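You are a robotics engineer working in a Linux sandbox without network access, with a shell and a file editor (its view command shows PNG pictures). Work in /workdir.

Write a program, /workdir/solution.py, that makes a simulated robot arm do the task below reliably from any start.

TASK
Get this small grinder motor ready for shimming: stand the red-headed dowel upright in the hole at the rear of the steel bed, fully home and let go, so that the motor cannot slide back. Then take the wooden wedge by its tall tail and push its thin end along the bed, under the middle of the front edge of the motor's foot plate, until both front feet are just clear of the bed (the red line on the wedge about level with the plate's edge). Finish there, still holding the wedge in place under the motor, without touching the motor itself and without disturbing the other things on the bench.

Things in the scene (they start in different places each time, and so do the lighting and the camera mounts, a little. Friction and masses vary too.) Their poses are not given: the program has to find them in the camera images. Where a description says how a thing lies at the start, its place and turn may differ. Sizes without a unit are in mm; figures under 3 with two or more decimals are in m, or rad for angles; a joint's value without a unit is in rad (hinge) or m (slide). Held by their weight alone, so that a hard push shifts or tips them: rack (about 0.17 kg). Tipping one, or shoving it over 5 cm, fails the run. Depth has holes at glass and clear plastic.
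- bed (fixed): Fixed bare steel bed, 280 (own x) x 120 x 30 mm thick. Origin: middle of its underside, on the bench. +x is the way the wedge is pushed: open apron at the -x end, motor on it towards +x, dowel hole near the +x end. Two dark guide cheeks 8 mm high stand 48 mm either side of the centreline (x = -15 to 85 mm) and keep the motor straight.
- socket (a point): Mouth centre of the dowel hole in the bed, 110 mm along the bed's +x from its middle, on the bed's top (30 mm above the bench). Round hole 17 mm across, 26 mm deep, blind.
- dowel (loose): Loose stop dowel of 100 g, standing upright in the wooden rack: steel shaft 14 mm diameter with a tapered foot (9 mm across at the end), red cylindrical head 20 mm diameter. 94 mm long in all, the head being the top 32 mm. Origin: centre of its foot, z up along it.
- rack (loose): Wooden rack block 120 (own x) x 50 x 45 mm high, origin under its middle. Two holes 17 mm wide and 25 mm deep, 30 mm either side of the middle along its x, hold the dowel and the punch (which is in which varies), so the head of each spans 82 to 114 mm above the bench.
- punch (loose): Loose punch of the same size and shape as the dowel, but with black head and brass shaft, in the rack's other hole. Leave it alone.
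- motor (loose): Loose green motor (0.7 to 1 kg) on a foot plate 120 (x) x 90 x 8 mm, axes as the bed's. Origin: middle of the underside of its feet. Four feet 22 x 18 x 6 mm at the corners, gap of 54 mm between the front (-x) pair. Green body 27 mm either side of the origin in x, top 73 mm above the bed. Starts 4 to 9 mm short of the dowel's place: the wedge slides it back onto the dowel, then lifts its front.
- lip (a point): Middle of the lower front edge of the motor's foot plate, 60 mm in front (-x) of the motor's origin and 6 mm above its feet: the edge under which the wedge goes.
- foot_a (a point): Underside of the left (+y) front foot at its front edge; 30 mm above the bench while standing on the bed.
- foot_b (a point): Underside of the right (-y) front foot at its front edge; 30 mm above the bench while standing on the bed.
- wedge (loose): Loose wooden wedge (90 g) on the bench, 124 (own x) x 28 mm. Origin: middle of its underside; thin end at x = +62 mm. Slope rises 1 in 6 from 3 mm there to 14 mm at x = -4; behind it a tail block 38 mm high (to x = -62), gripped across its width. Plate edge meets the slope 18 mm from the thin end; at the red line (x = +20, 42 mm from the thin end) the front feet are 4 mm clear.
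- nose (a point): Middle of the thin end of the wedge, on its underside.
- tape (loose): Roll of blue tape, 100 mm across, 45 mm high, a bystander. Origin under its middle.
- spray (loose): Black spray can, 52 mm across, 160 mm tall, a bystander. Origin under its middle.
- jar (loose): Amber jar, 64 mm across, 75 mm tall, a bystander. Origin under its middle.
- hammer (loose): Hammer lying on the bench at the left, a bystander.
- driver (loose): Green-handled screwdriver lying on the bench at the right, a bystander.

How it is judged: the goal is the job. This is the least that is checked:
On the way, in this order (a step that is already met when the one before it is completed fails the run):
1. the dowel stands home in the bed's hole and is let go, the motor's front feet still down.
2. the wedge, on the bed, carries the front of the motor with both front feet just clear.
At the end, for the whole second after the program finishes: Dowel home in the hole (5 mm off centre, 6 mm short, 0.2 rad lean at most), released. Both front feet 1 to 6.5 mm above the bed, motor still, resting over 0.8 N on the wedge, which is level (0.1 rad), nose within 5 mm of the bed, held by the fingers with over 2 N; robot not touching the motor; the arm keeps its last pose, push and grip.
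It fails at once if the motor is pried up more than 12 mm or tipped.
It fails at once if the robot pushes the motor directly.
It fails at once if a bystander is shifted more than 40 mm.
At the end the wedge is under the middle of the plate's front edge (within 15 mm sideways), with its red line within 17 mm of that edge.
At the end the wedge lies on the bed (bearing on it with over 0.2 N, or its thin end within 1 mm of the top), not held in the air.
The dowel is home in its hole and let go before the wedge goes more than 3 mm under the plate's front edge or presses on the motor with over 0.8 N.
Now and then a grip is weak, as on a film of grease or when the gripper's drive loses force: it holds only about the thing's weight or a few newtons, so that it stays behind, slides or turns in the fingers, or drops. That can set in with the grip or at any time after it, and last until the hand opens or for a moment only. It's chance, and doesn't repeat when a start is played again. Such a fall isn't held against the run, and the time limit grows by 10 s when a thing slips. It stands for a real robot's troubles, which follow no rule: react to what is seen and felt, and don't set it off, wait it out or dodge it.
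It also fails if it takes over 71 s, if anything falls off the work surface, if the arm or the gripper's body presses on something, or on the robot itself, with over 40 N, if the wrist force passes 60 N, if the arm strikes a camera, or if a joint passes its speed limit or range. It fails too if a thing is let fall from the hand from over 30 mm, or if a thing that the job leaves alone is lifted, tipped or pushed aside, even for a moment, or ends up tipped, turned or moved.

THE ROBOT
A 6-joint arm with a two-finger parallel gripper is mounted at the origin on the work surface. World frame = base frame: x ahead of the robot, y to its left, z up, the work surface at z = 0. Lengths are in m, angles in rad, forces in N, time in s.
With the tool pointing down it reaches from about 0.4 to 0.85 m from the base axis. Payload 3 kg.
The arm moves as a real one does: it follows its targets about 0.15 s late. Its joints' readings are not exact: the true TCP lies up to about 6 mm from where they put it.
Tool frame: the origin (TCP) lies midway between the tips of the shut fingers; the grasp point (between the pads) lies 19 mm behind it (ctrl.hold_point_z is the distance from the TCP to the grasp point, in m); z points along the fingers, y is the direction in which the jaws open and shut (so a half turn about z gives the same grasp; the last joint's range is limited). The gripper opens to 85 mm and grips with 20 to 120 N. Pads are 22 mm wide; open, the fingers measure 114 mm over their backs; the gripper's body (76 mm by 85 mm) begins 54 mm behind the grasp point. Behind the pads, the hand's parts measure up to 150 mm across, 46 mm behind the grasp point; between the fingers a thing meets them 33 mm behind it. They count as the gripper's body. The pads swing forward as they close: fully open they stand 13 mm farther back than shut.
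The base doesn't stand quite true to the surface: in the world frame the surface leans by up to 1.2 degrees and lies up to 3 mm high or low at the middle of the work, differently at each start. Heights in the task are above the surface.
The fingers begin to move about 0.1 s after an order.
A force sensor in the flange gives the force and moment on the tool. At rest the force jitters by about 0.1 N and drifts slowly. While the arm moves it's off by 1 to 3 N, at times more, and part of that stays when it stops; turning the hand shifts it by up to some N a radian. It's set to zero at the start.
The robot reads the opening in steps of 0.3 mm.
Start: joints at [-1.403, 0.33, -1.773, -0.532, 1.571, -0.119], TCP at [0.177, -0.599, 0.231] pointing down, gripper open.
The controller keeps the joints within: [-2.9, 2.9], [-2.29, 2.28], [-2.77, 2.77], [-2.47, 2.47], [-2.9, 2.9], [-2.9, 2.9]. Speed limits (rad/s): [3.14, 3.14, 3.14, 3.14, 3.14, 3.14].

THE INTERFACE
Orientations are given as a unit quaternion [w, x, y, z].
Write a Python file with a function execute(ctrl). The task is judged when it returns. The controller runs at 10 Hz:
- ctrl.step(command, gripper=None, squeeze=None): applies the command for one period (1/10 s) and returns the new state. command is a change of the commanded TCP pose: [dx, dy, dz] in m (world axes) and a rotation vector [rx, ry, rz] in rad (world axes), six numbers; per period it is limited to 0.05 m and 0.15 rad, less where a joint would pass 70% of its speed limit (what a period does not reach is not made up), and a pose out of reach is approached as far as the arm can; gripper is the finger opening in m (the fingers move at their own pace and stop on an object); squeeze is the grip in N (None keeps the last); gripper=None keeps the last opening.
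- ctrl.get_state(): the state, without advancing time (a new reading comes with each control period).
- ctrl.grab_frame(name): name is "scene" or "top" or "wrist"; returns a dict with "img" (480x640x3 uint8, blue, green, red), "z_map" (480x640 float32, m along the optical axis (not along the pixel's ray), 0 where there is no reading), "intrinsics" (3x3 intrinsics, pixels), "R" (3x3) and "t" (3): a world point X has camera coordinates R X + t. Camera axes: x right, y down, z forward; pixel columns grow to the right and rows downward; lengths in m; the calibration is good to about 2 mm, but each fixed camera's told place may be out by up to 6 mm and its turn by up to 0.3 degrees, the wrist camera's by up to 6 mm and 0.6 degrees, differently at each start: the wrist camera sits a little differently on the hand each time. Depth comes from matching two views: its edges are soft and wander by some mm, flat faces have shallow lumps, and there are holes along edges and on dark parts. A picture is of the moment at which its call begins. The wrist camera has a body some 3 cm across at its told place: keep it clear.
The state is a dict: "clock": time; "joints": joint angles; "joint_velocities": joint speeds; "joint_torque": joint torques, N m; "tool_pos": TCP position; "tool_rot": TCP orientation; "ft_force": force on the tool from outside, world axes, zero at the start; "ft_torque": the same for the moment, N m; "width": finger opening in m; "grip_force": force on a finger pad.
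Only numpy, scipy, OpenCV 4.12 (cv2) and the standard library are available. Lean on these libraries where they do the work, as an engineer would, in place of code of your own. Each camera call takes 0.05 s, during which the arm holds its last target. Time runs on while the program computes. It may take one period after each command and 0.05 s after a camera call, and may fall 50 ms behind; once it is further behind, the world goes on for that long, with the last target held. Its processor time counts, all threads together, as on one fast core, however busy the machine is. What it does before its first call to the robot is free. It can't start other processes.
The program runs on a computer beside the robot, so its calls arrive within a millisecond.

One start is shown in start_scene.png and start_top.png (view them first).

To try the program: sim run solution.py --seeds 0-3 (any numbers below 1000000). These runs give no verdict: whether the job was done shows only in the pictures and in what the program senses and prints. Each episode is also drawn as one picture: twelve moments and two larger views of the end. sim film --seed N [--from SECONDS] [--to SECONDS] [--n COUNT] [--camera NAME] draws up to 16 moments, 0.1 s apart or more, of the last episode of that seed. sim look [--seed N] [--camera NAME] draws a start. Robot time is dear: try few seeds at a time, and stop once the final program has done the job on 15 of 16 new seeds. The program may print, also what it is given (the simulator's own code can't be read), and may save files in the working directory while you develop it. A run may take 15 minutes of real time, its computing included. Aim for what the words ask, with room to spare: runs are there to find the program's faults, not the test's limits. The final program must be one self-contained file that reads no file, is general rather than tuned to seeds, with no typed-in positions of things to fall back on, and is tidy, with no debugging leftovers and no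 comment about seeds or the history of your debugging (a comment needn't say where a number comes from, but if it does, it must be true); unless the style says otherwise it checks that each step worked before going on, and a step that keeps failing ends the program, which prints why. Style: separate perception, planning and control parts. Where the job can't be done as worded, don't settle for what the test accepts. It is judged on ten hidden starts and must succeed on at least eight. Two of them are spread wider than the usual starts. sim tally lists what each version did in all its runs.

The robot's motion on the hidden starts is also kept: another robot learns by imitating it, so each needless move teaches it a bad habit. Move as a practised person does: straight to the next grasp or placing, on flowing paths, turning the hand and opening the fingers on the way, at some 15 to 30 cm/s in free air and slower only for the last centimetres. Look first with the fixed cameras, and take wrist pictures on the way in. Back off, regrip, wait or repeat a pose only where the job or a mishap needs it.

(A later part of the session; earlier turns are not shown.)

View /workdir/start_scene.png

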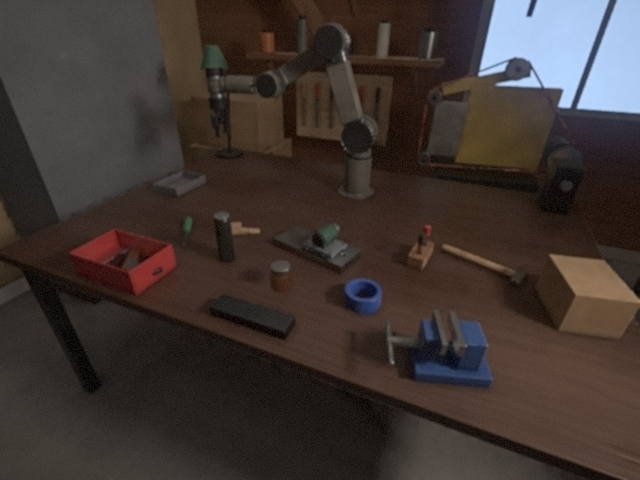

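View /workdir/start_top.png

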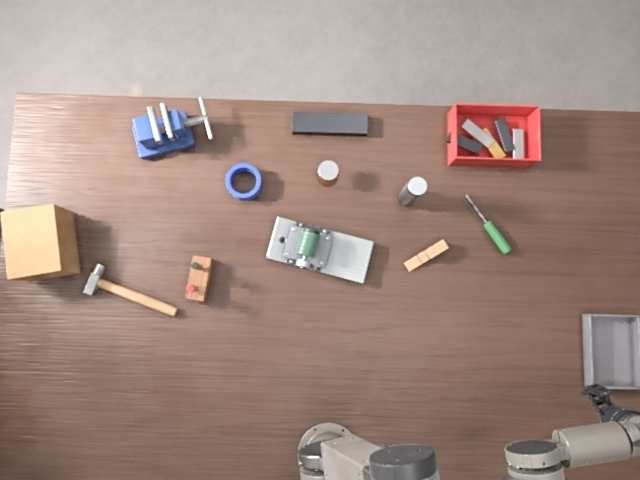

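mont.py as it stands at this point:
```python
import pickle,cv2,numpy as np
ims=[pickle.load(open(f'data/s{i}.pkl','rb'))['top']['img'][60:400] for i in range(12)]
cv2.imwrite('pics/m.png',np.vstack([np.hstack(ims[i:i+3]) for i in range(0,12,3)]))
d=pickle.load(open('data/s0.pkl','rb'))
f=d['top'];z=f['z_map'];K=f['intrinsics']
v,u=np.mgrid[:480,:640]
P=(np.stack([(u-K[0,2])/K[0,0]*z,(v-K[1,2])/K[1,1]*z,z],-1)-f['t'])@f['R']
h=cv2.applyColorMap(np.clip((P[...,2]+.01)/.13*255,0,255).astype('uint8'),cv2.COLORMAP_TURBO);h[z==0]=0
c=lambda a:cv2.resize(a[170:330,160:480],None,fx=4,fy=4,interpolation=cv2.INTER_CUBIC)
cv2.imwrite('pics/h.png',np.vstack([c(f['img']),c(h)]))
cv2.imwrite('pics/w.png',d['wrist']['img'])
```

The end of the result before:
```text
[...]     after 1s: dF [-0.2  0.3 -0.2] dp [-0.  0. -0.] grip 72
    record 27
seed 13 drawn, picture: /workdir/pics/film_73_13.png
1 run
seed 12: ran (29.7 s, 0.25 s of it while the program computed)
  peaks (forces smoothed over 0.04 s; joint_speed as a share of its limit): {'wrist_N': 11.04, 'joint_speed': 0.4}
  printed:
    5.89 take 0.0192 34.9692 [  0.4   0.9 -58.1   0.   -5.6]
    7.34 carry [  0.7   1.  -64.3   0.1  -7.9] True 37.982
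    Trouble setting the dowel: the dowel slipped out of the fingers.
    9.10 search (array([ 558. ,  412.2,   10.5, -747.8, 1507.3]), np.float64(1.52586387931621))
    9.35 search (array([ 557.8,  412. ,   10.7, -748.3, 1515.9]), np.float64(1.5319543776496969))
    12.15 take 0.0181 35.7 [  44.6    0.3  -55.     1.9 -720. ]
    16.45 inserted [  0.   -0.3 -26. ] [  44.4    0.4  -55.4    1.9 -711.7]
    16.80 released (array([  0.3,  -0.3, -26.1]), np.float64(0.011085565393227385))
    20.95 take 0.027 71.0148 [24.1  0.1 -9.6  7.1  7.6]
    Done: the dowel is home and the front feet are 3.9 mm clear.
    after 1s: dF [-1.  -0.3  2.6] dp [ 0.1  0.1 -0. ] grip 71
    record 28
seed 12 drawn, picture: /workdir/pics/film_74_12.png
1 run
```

```bash
cd /workdir; grep -v "^ *dbg(" work.py > solution.py; grep -n -i -E "dbg|seed" solution.py; python3 -m py_compile solution.py; python3 - <<'E'
import ast,re
s=open('solution.py').read();t=ast.parse(s)
names=set()
for n in ast.walk(t):
    if isinstance(n,(ast.FunctionDef,ast.ClassDef)): names.add(n.name)
    if isinstance(n,ast.Name) and isinstance(n.ctx,ast.Store): names.add(n.id)
    if isinstance(n,ast.alias): names.add(n.asname or n.name)
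    if isinstance(n,ast.Attribute) and isinstance(n.ctx,ast.Store): names.add(n.attr)
print([n for n in names if len(re.findall(r'\b'+n+r'\b',s))<2])
E
sim run solution.py --seeds 200-203
```

```text
['__call__', 'execute', '__matmul__']
seed 200: ran (20.99 s, 0.19 s of it while the program computed)
  peaks (forces smoothed over 0.04 s; joint_speed as a share of its limit): {'wrist_N': 10.69, 'joint_speed': 0.38}
  printed:
    Done: the dowel is home and the front feet are 4.0 mm clear.
seed 201: ran (23.54 s, 0.19 s of it while the program computed)
  peaks (forces smoothed over 0.04 s; joint_speed as a share of its limit): {'wrist_N': 27.02, 'joint_speed': 0.31}
  printed:
    Done: the dowel is home and the front feet are 3.9 mm clear.
seed 202: ran (21.96 s, 0.21 s of it while the program computed)
  peaks (forces smoothed over 0.04 s; joint_speed as a share of its limit): {'wrist_N': 8.29, 'joint_speed': 0.33}
  printed:
    Done: the dowel is home and the front feet are 3.8 mm clear.
seed 203: ran (21.25 s, 0.2 s of it while the program computed)
  peaks (forces smoothed over 0.04 s; joint_speed as a share of its limit): {'wrist_N': 11.52, 'joint_speed': 0.3}
  printed:
    Done: the dowel is home and the front feet are 3.9 mm clear.
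seed 200 drawn, picture: /workdir/pics/film_78_200.png
seed 201 drawn, picture: /workdir/pics/film_78_201.png
seed 202 drawn, picture: /workdir/pics/film_78_202.png
seed 203 drawn, picture: /workdir/pics/film_78_203.png
4 run
```

View /workdir/pics/film_78_201.png

```bash
cd /workdir; sim run solution.py --seeds 204-209
```

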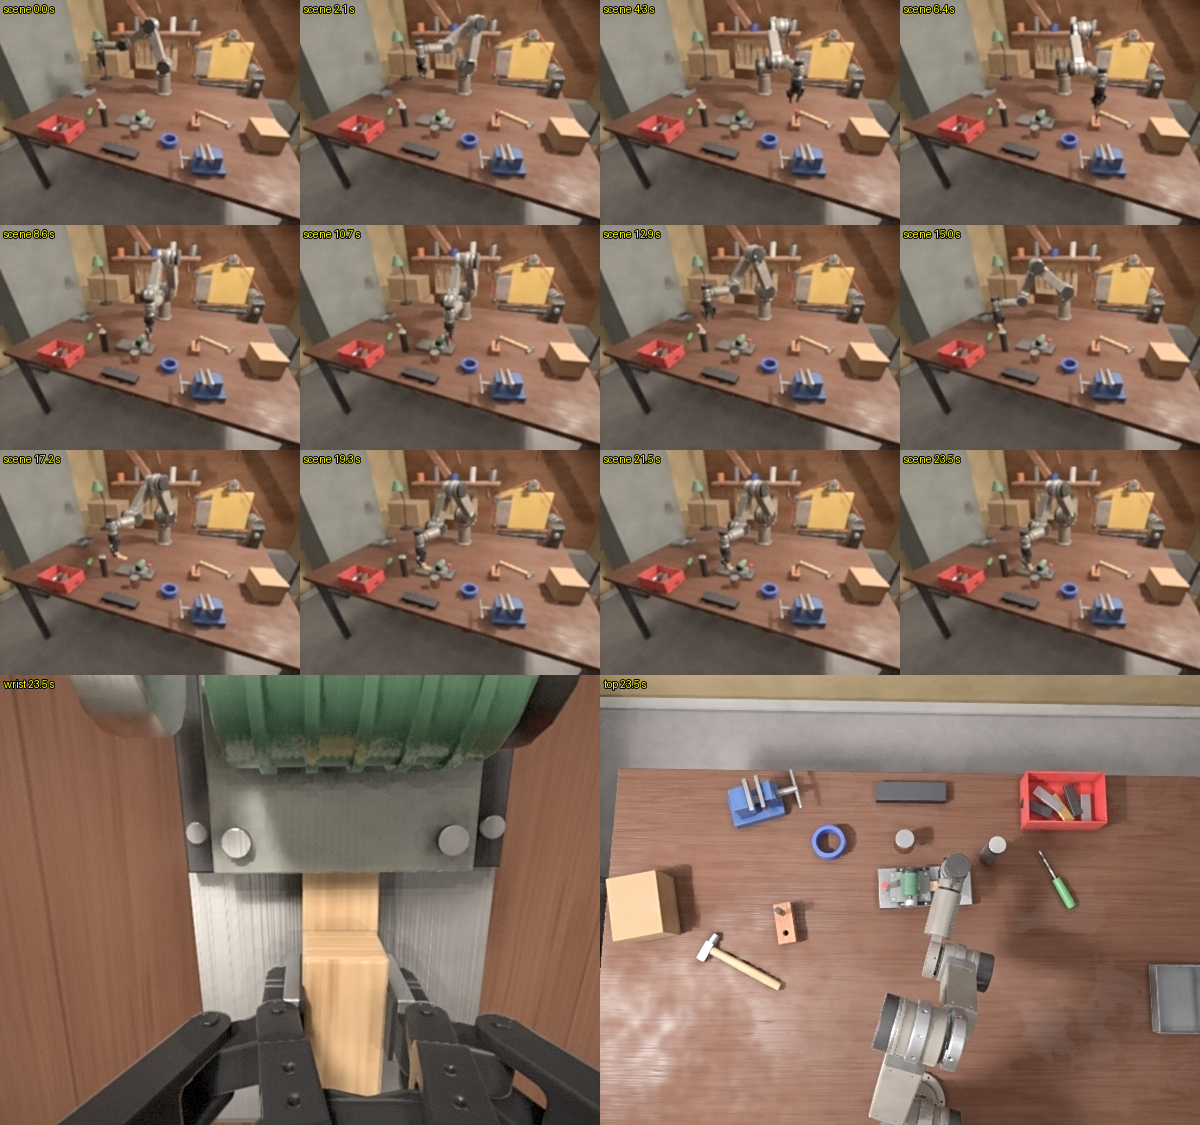

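```text
seed 204: ran (20.57 s, 0.17 s of it while the program computed)
  peaks (forces smoothed over 0.04 s; joint_speed as a share of its limit): {'wrist_N': 22.1, 'joint_speed': 0.45}
  printed:
    Done: the dowel is home and the front feet are 3.9 mm clear.
seed 205: ran (20.64 s, 0.19 s of it while the program computed)
  peaks (forces smoothed over 0.04 s; joint_speed as a share of its limit): {'wrist_N': 15.05, 'joint_speed': 0.39}
  printed:
    Done: the dowel is home and the front feet are 3.9 mm clear.
seed 206: ran (22.91 s, 0.21 s of it while the program computed)
  peaks (forces smoothed over 0.04 s; joint_speed as a share of its limit): {'wrist_N': 11.83, 'joint_speed': 0.23}
  printed:
    Done: the dowel is home and the front feet are 4.0 mm clear.
seed 207: ran (23.1 s, 0.2 s of it while the program computed)
  peaks (forces smoothed over 0.04 s; joint_speed as a share of its limit): {'wrist_N': 12.36, 'joint_speed': 0.37}
  printed:
    Done: the dowel is home and the front feet are 4.1 mm clear.
seed 208: ran (20.85 s, 0.15 s of it while the program computed)
  peaks (forces smoothed over 0.04 s; joint_speed as a share of its limit): {'wrist_N': 10.87, 'joint_speed': 0.33}
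  printed:
    Done: the dowel is home and the front feet are 4.2 mm clear.
seed 209: ran (20.12 s, 0.23 s of it while the program computed)
  peaks (forces smoothed over 0.04 s; joint_speed as a share of its limit): {'wrist_N': 9.39, 'joint_speed': 0.36}
  printed:
    Done: the dowel is home and the front feet are 4.3 mm clear.
seed 204 drawn, picture: /workdir/pics/film_84_204.png
seed 205 drawn, picture: /workdir/pics/film_84_205.png
seed 206 drawn, picture: /workdir/pics/film_84_206.png
seed 207 drawn, picture: /workdir/pics/film_84_207.png
seed 208 drawn, picture: /workdir/pics/film_84_208.png
seed 209 drawn, picture: /workdir/pics/film_84_209.png
6 run
```

```bash
cd /workdir; sim run solution.py --seeds 210-215 | grep -v drawn; sim tally | tail -30; python3 - <<'E'
import cv2,glob,numpy as np
T=[]
for s in range(200,216):
    f=sorted(glob.glob(f'pics/film_*_{s}.png'))[-1];im=cv2.imread(f)[675:]
    a=cv2.resize(im[:,:600],(267,200));b=cv2.resize(im[60:330,660:1140],(356,200));t=np.hstack([a,b]);cv2.putText(t,str(s),(5,190),0,.7,(0,255,255),2);T.append(t)
T+= [T[0]*0]*2
cv2.imwrite('pics/m.png',np.vstack([np.hstack(T[i:i+3]) for i in range(0,18,3)]))
E
```

View /workdir/pics/m.png

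```text
seed 210: ran (22.8 s, 0.2 s of it while the program computed)
  peaks (forces smoothed over 0.04 s; joint_speed as a share of its limit): {'wrist_N': 20.59, 'joint_speed': 0.32}
  printed:
    Done: the dowel is home and the front feet are 4.4 mm clear.
seed 211: ran (20.27 s, 0.17 s of it while the program computed)
  peaks (forces smoothed over 0.04 s; joint_speed as a share of its limit): {'wrist_N': 11.96, 'joint_speed': 0.45}
  printed:
    Done: the dowel is home and the front feet are 3.9 mm clear.
seed 212: ran (24.01 s, 0.21 s of it while the program computed)
  peaks (forces smoothed over 0.04 s; joint_speed as a share of its limit): {'wrist_N': 30.11, 'joint_speed': 0.35}
  printed:
    Done: the dowel is home and the front feet are 3.6 mm clear.
seed 213: ran (22.53 s, 0.18 s of it while the program computed)
  peaks (forces smoothed over 0.04 s; joint_speed as a share of its limit): {'wrist_N': 30.96, 'joint_speed': 0.44}
  printed:
    Done: the dowel is home and the front feet are 4.0 mm clear.
seed 214: ran (23.21 s, 0.21 s of it while the program computed)
  peaks (forces smoothed over 0.04 s; joint_speed as a share of its limit): {'wrist_N': 25.93, 'joint_speed': 0.38}
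  printed:
    Done: the dowel is home and the front feet are 3.9 mm clear.
seed 215: ran (22.69 s, 0.09 s of it while the program computed)
  peaks (forces smoothed over 0.04 s; joint_speed as a share of its limit): {'wrist_N': 12.92, 'joint_speed': 0.44}
  printed:
    Done: the dowel is home and the front feet are 3.8 mm clear.
6 run
versions 1-10: 34 runs
version 11, dev.py: 1 runs, on seeds 2; peak wrist force 9 N, highest fall 33 mm, largest shift of a thing to be left alone 3 mm
version 12, dev.py: 1 runs, on seeds 11; peak wrist force 47 N, highest fall 0 mm, largest shift of a thing to be left alone 3 mm
version 13, dev.py: 1 runs, on seeds 12; peak wrist force 12 N, highest fall 42 mm, largest shift of a thing to be left alone 2 mm
version 14, dev.py: 1 runs, on seeds 13; peak wrist force 28 N, highest fall 0 mm, largest shift of a thing to be left alone 0 mm
version 15, dev.py: 1 runs, on seeds 14; peak wrist force 12 N, highest fall 45 mm, largest shift of a thing to be left alone 3 mm
version 16, grab2.py: 30 runs, on seeds 100-129; peak wrist force 0 N, highest fall 0 mm, largest shift of a thing to be left alone 0 mm
version 17, dev.py: 1 runs, on seeds 11; peak wrist force 17 N, highest fall 0 mm, largest shift of a thing to be left alone 4 mm
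version 18, dev.py: 1 runs, on seeds 12; peak wrist force 2 N, highest fall 50 mm, largest shift of a thing to be left alone 2 mm
version 19, dev.py: 1 runs, on seeds 13; peak wrist force 10 N, highest fall 0 mm, largest shift of a thing to be left alone 2 mm
version 20, dev.py: 1 runs, on seeds 13; peak wrist force 16 N, highest fall 0 mm, largest shift of a thing to be left alone 2 mm
version 21, dev.py: 1 runs, on seeds 12; peak wrist force 11 N, highest fall 38 mm, largest shift of a thing to be left alone 2 mm
version 22, solution.py as it stands: 16 runs, on seeds 200-215; peak wrist force 31 N, highest fall 0 mm, largest shift of a thing to be left alone 3 mm
```

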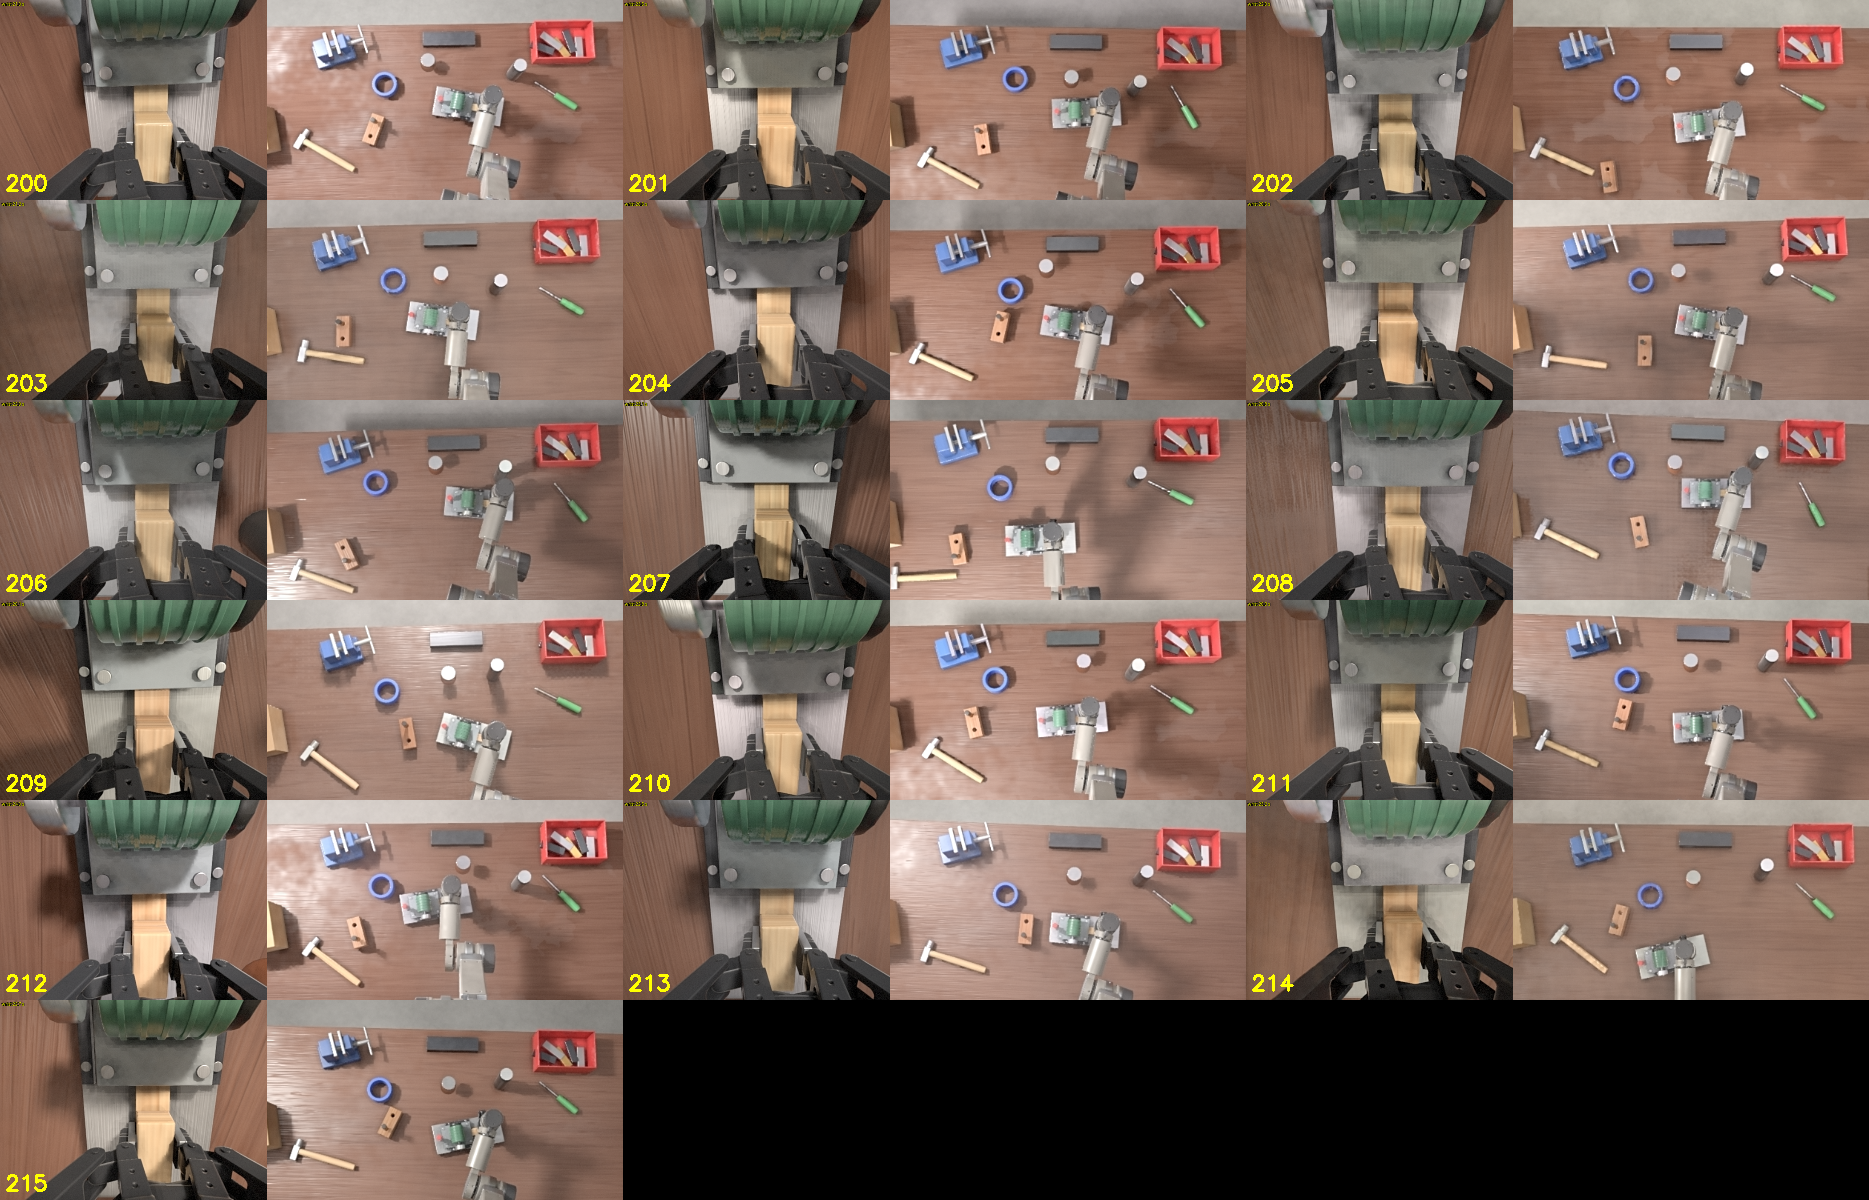

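```bash
cd /workdir; sim tally | head -20; sim film --seed 213 --camera top --n 2; sim film --seed 213 --camera wrist --from 4.5 --to 7.5 --n 16; sim look --seed 213 --camera top
```

```text
versions 1-10: 34 runs
version 11, dev.py: 1 runs, on seeds 2; peak wrist force 9 N, highest fall 33 mm, largest shift of a thing to be left alone 3 mm
version 12, dev.py: 1 runs, on seeds 11; peak wrist force 47 N, highest fall 0 mm, largest shift of a thing to be left alone 3 mm
version 13, dev.py: 1 runs, on seeds 12; peak wrist force 12 N, highest fall 42 mm, largest shift of a thing to be left alone 2 mm
version 14, dev.py: 1 runs, on seeds 13; peak wrist force 28 N, highest fall 0 mm, largest shift of a thing to be left alone 0 mm
version 15, dev.py: 1 runs, on seeds 14; peak wrist force 12 N, highest fall 45 mm, largest shift of a thing to be left alone 3 mm
version 16, grab2.py: 30 runs, on seeds 100-129; peak wrist force 0 N, highest fall 0 mm, largest shift of a thing to be left alone 0 mm
version 17, dev.py: 1 runs, on seeds 11; peak wrist force 17 N, highest fall 0 mm, largest shift of a thing to be left alone 4 mm
version 18, dev.py: 1 runs, on seeds 12; peak wrist force 2 N, highest fall 50 mm, largest shift of a thing to be left alone 2 mm
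version 19, dev.py: 1 runs, on seeds 13; peak wrist force 10 N, highest fall 0 mm, largest shift of a thing to be left alone 2 mm
version 20, dev.py: 1 runs, on seeds 13; peak wrist force 16 N, highest fall 0 mm, largest shift of a thing to be left alone 2 mm
version 21, dev.py: 1 runs, on seeds 12; peak wrist force 11 N, highest fall 38 mm, largest shift of a thing to be left alone 2 mm
version 22, solution.py as it stands: 16 runs, on seeds 200-215; peak wrist force 31 N, highest fall 0 mm, largest shift of a thing to be left alone 3 mm
picture: /workdir/pics/part_1_213.png
picture: /workdir/pics/part_2_213.png
picture: /workdir/pics/look_2.png
```

View /workdir/pics/part_1_213.png

View /workdir/pics/part_2_213.png

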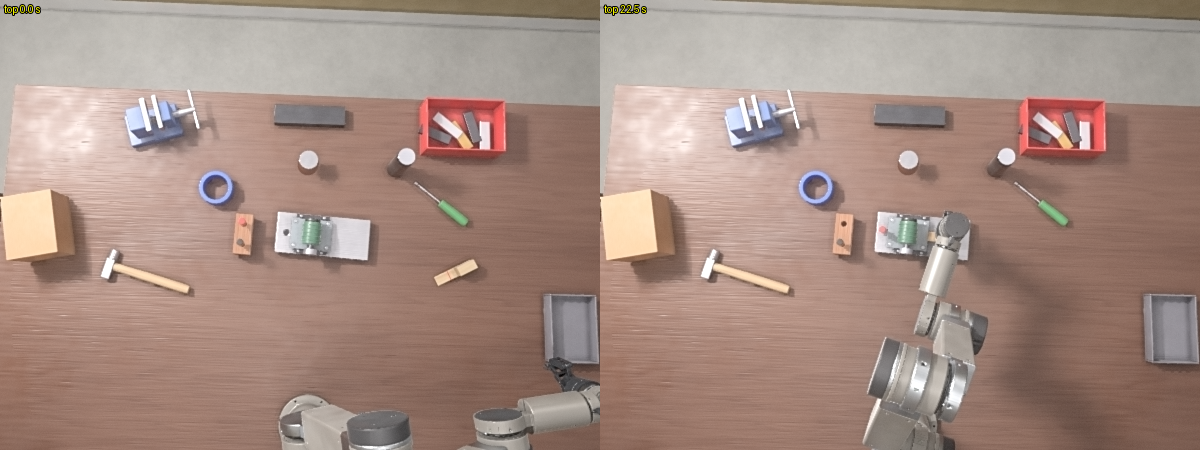

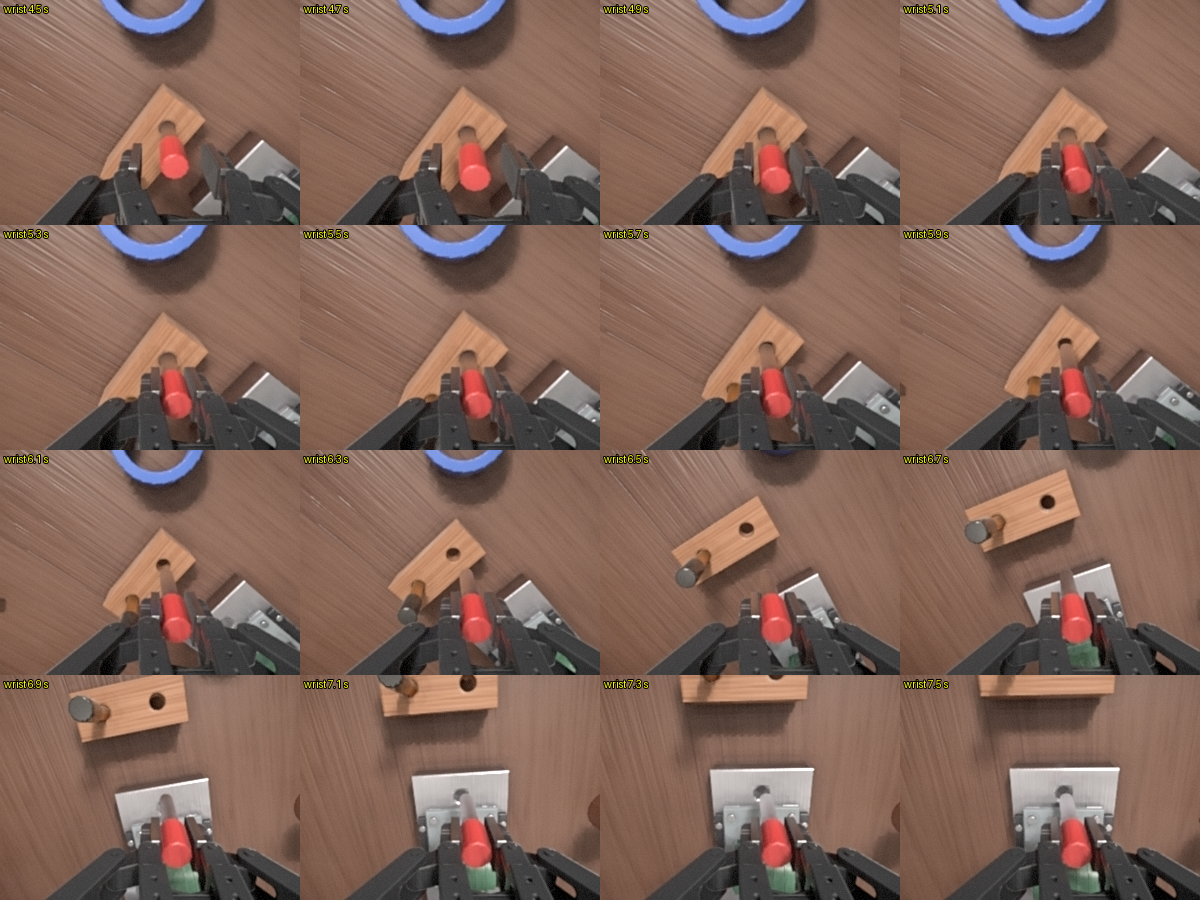

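```bash
cd /workdir; for s in 200 201 203 204 205 209 211 215; do sim film --seed $s --camera top --n 2; done > fl.txt; python3 - <<'E'
import cv2,numpy as np
T=[]
for l in open('fl.txt').read().split('\n')[:-1]+['x /workdir/pics/part_1_213.png']:
    im=cv2.imread(l.split()[-1]);a,b=im[:450,:600],im[:450,600:]
    d=cv2.absdiff(a,b).astype(float)*5
    T.append(np.uint8(np.clip(d*.8+a*.25,0,255))[90:350,60:520])
cv2.imwrite('pics/m.png',cv2.resize(np.vstack([np.hstack(T[i:i+3]) for i in (0,3,6)]),None,fx=1.3,fy=1.3))
E
```

View /workdir/pics/m.png

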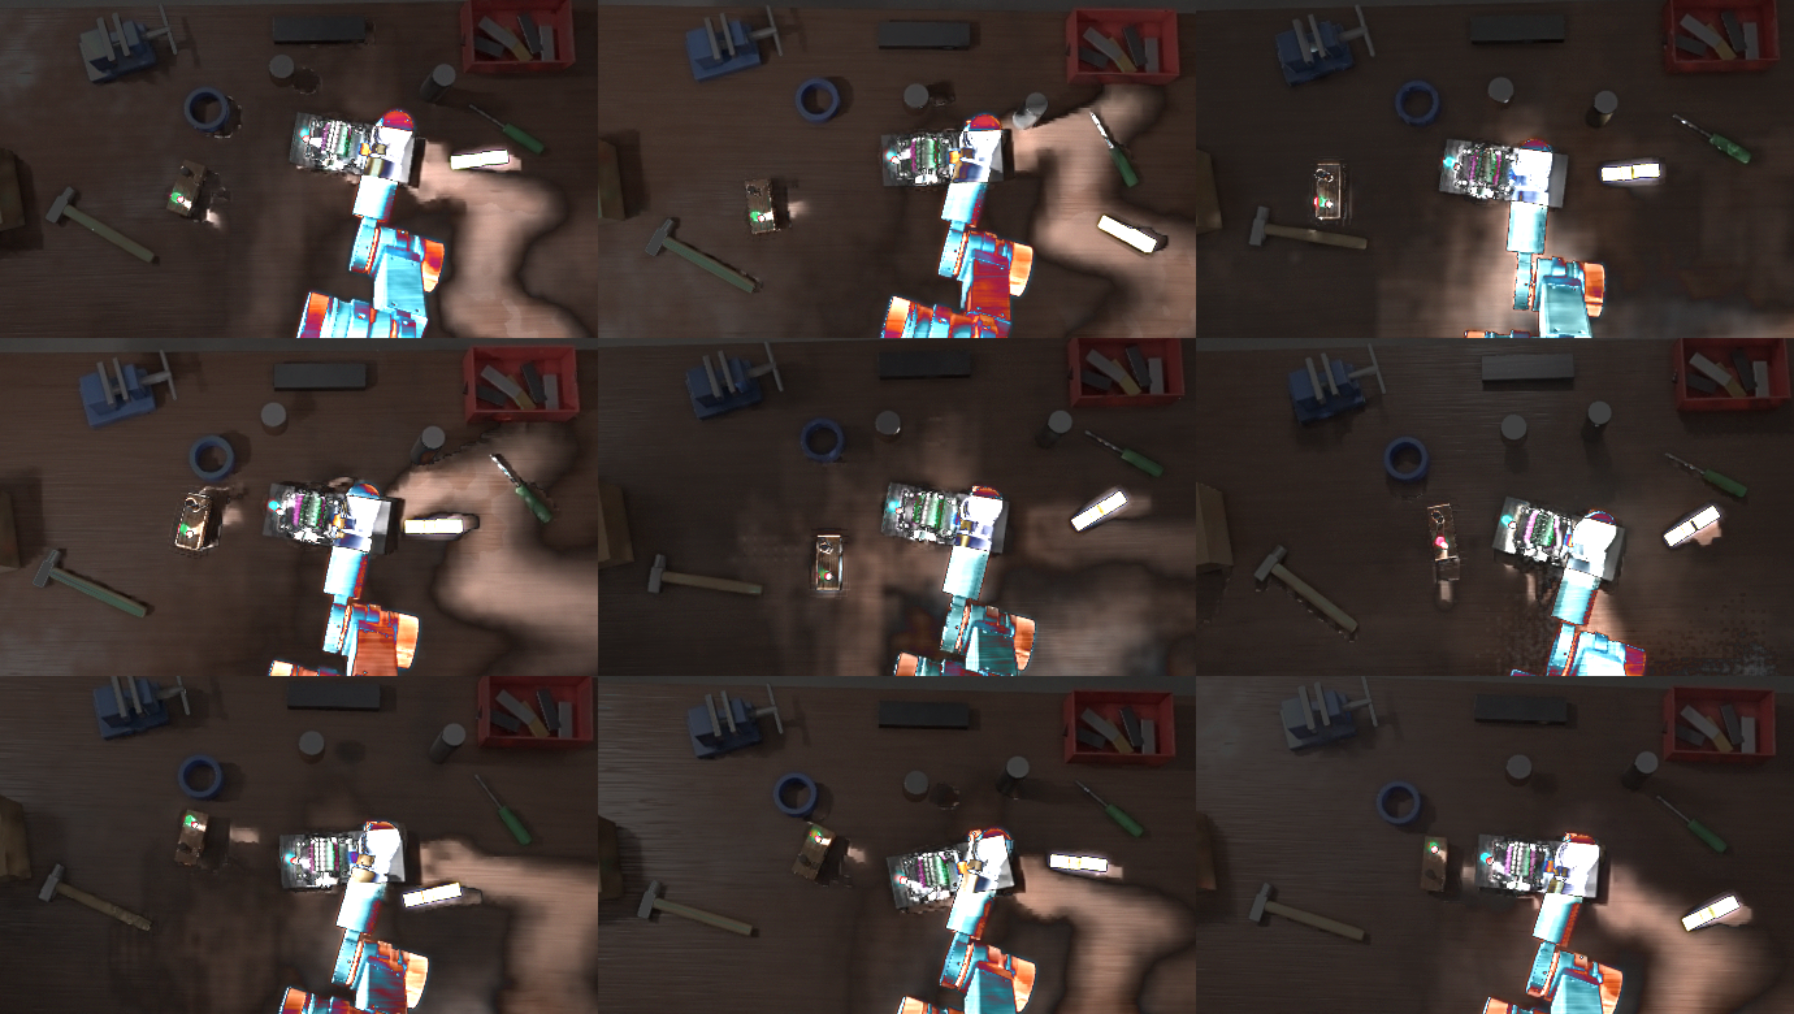

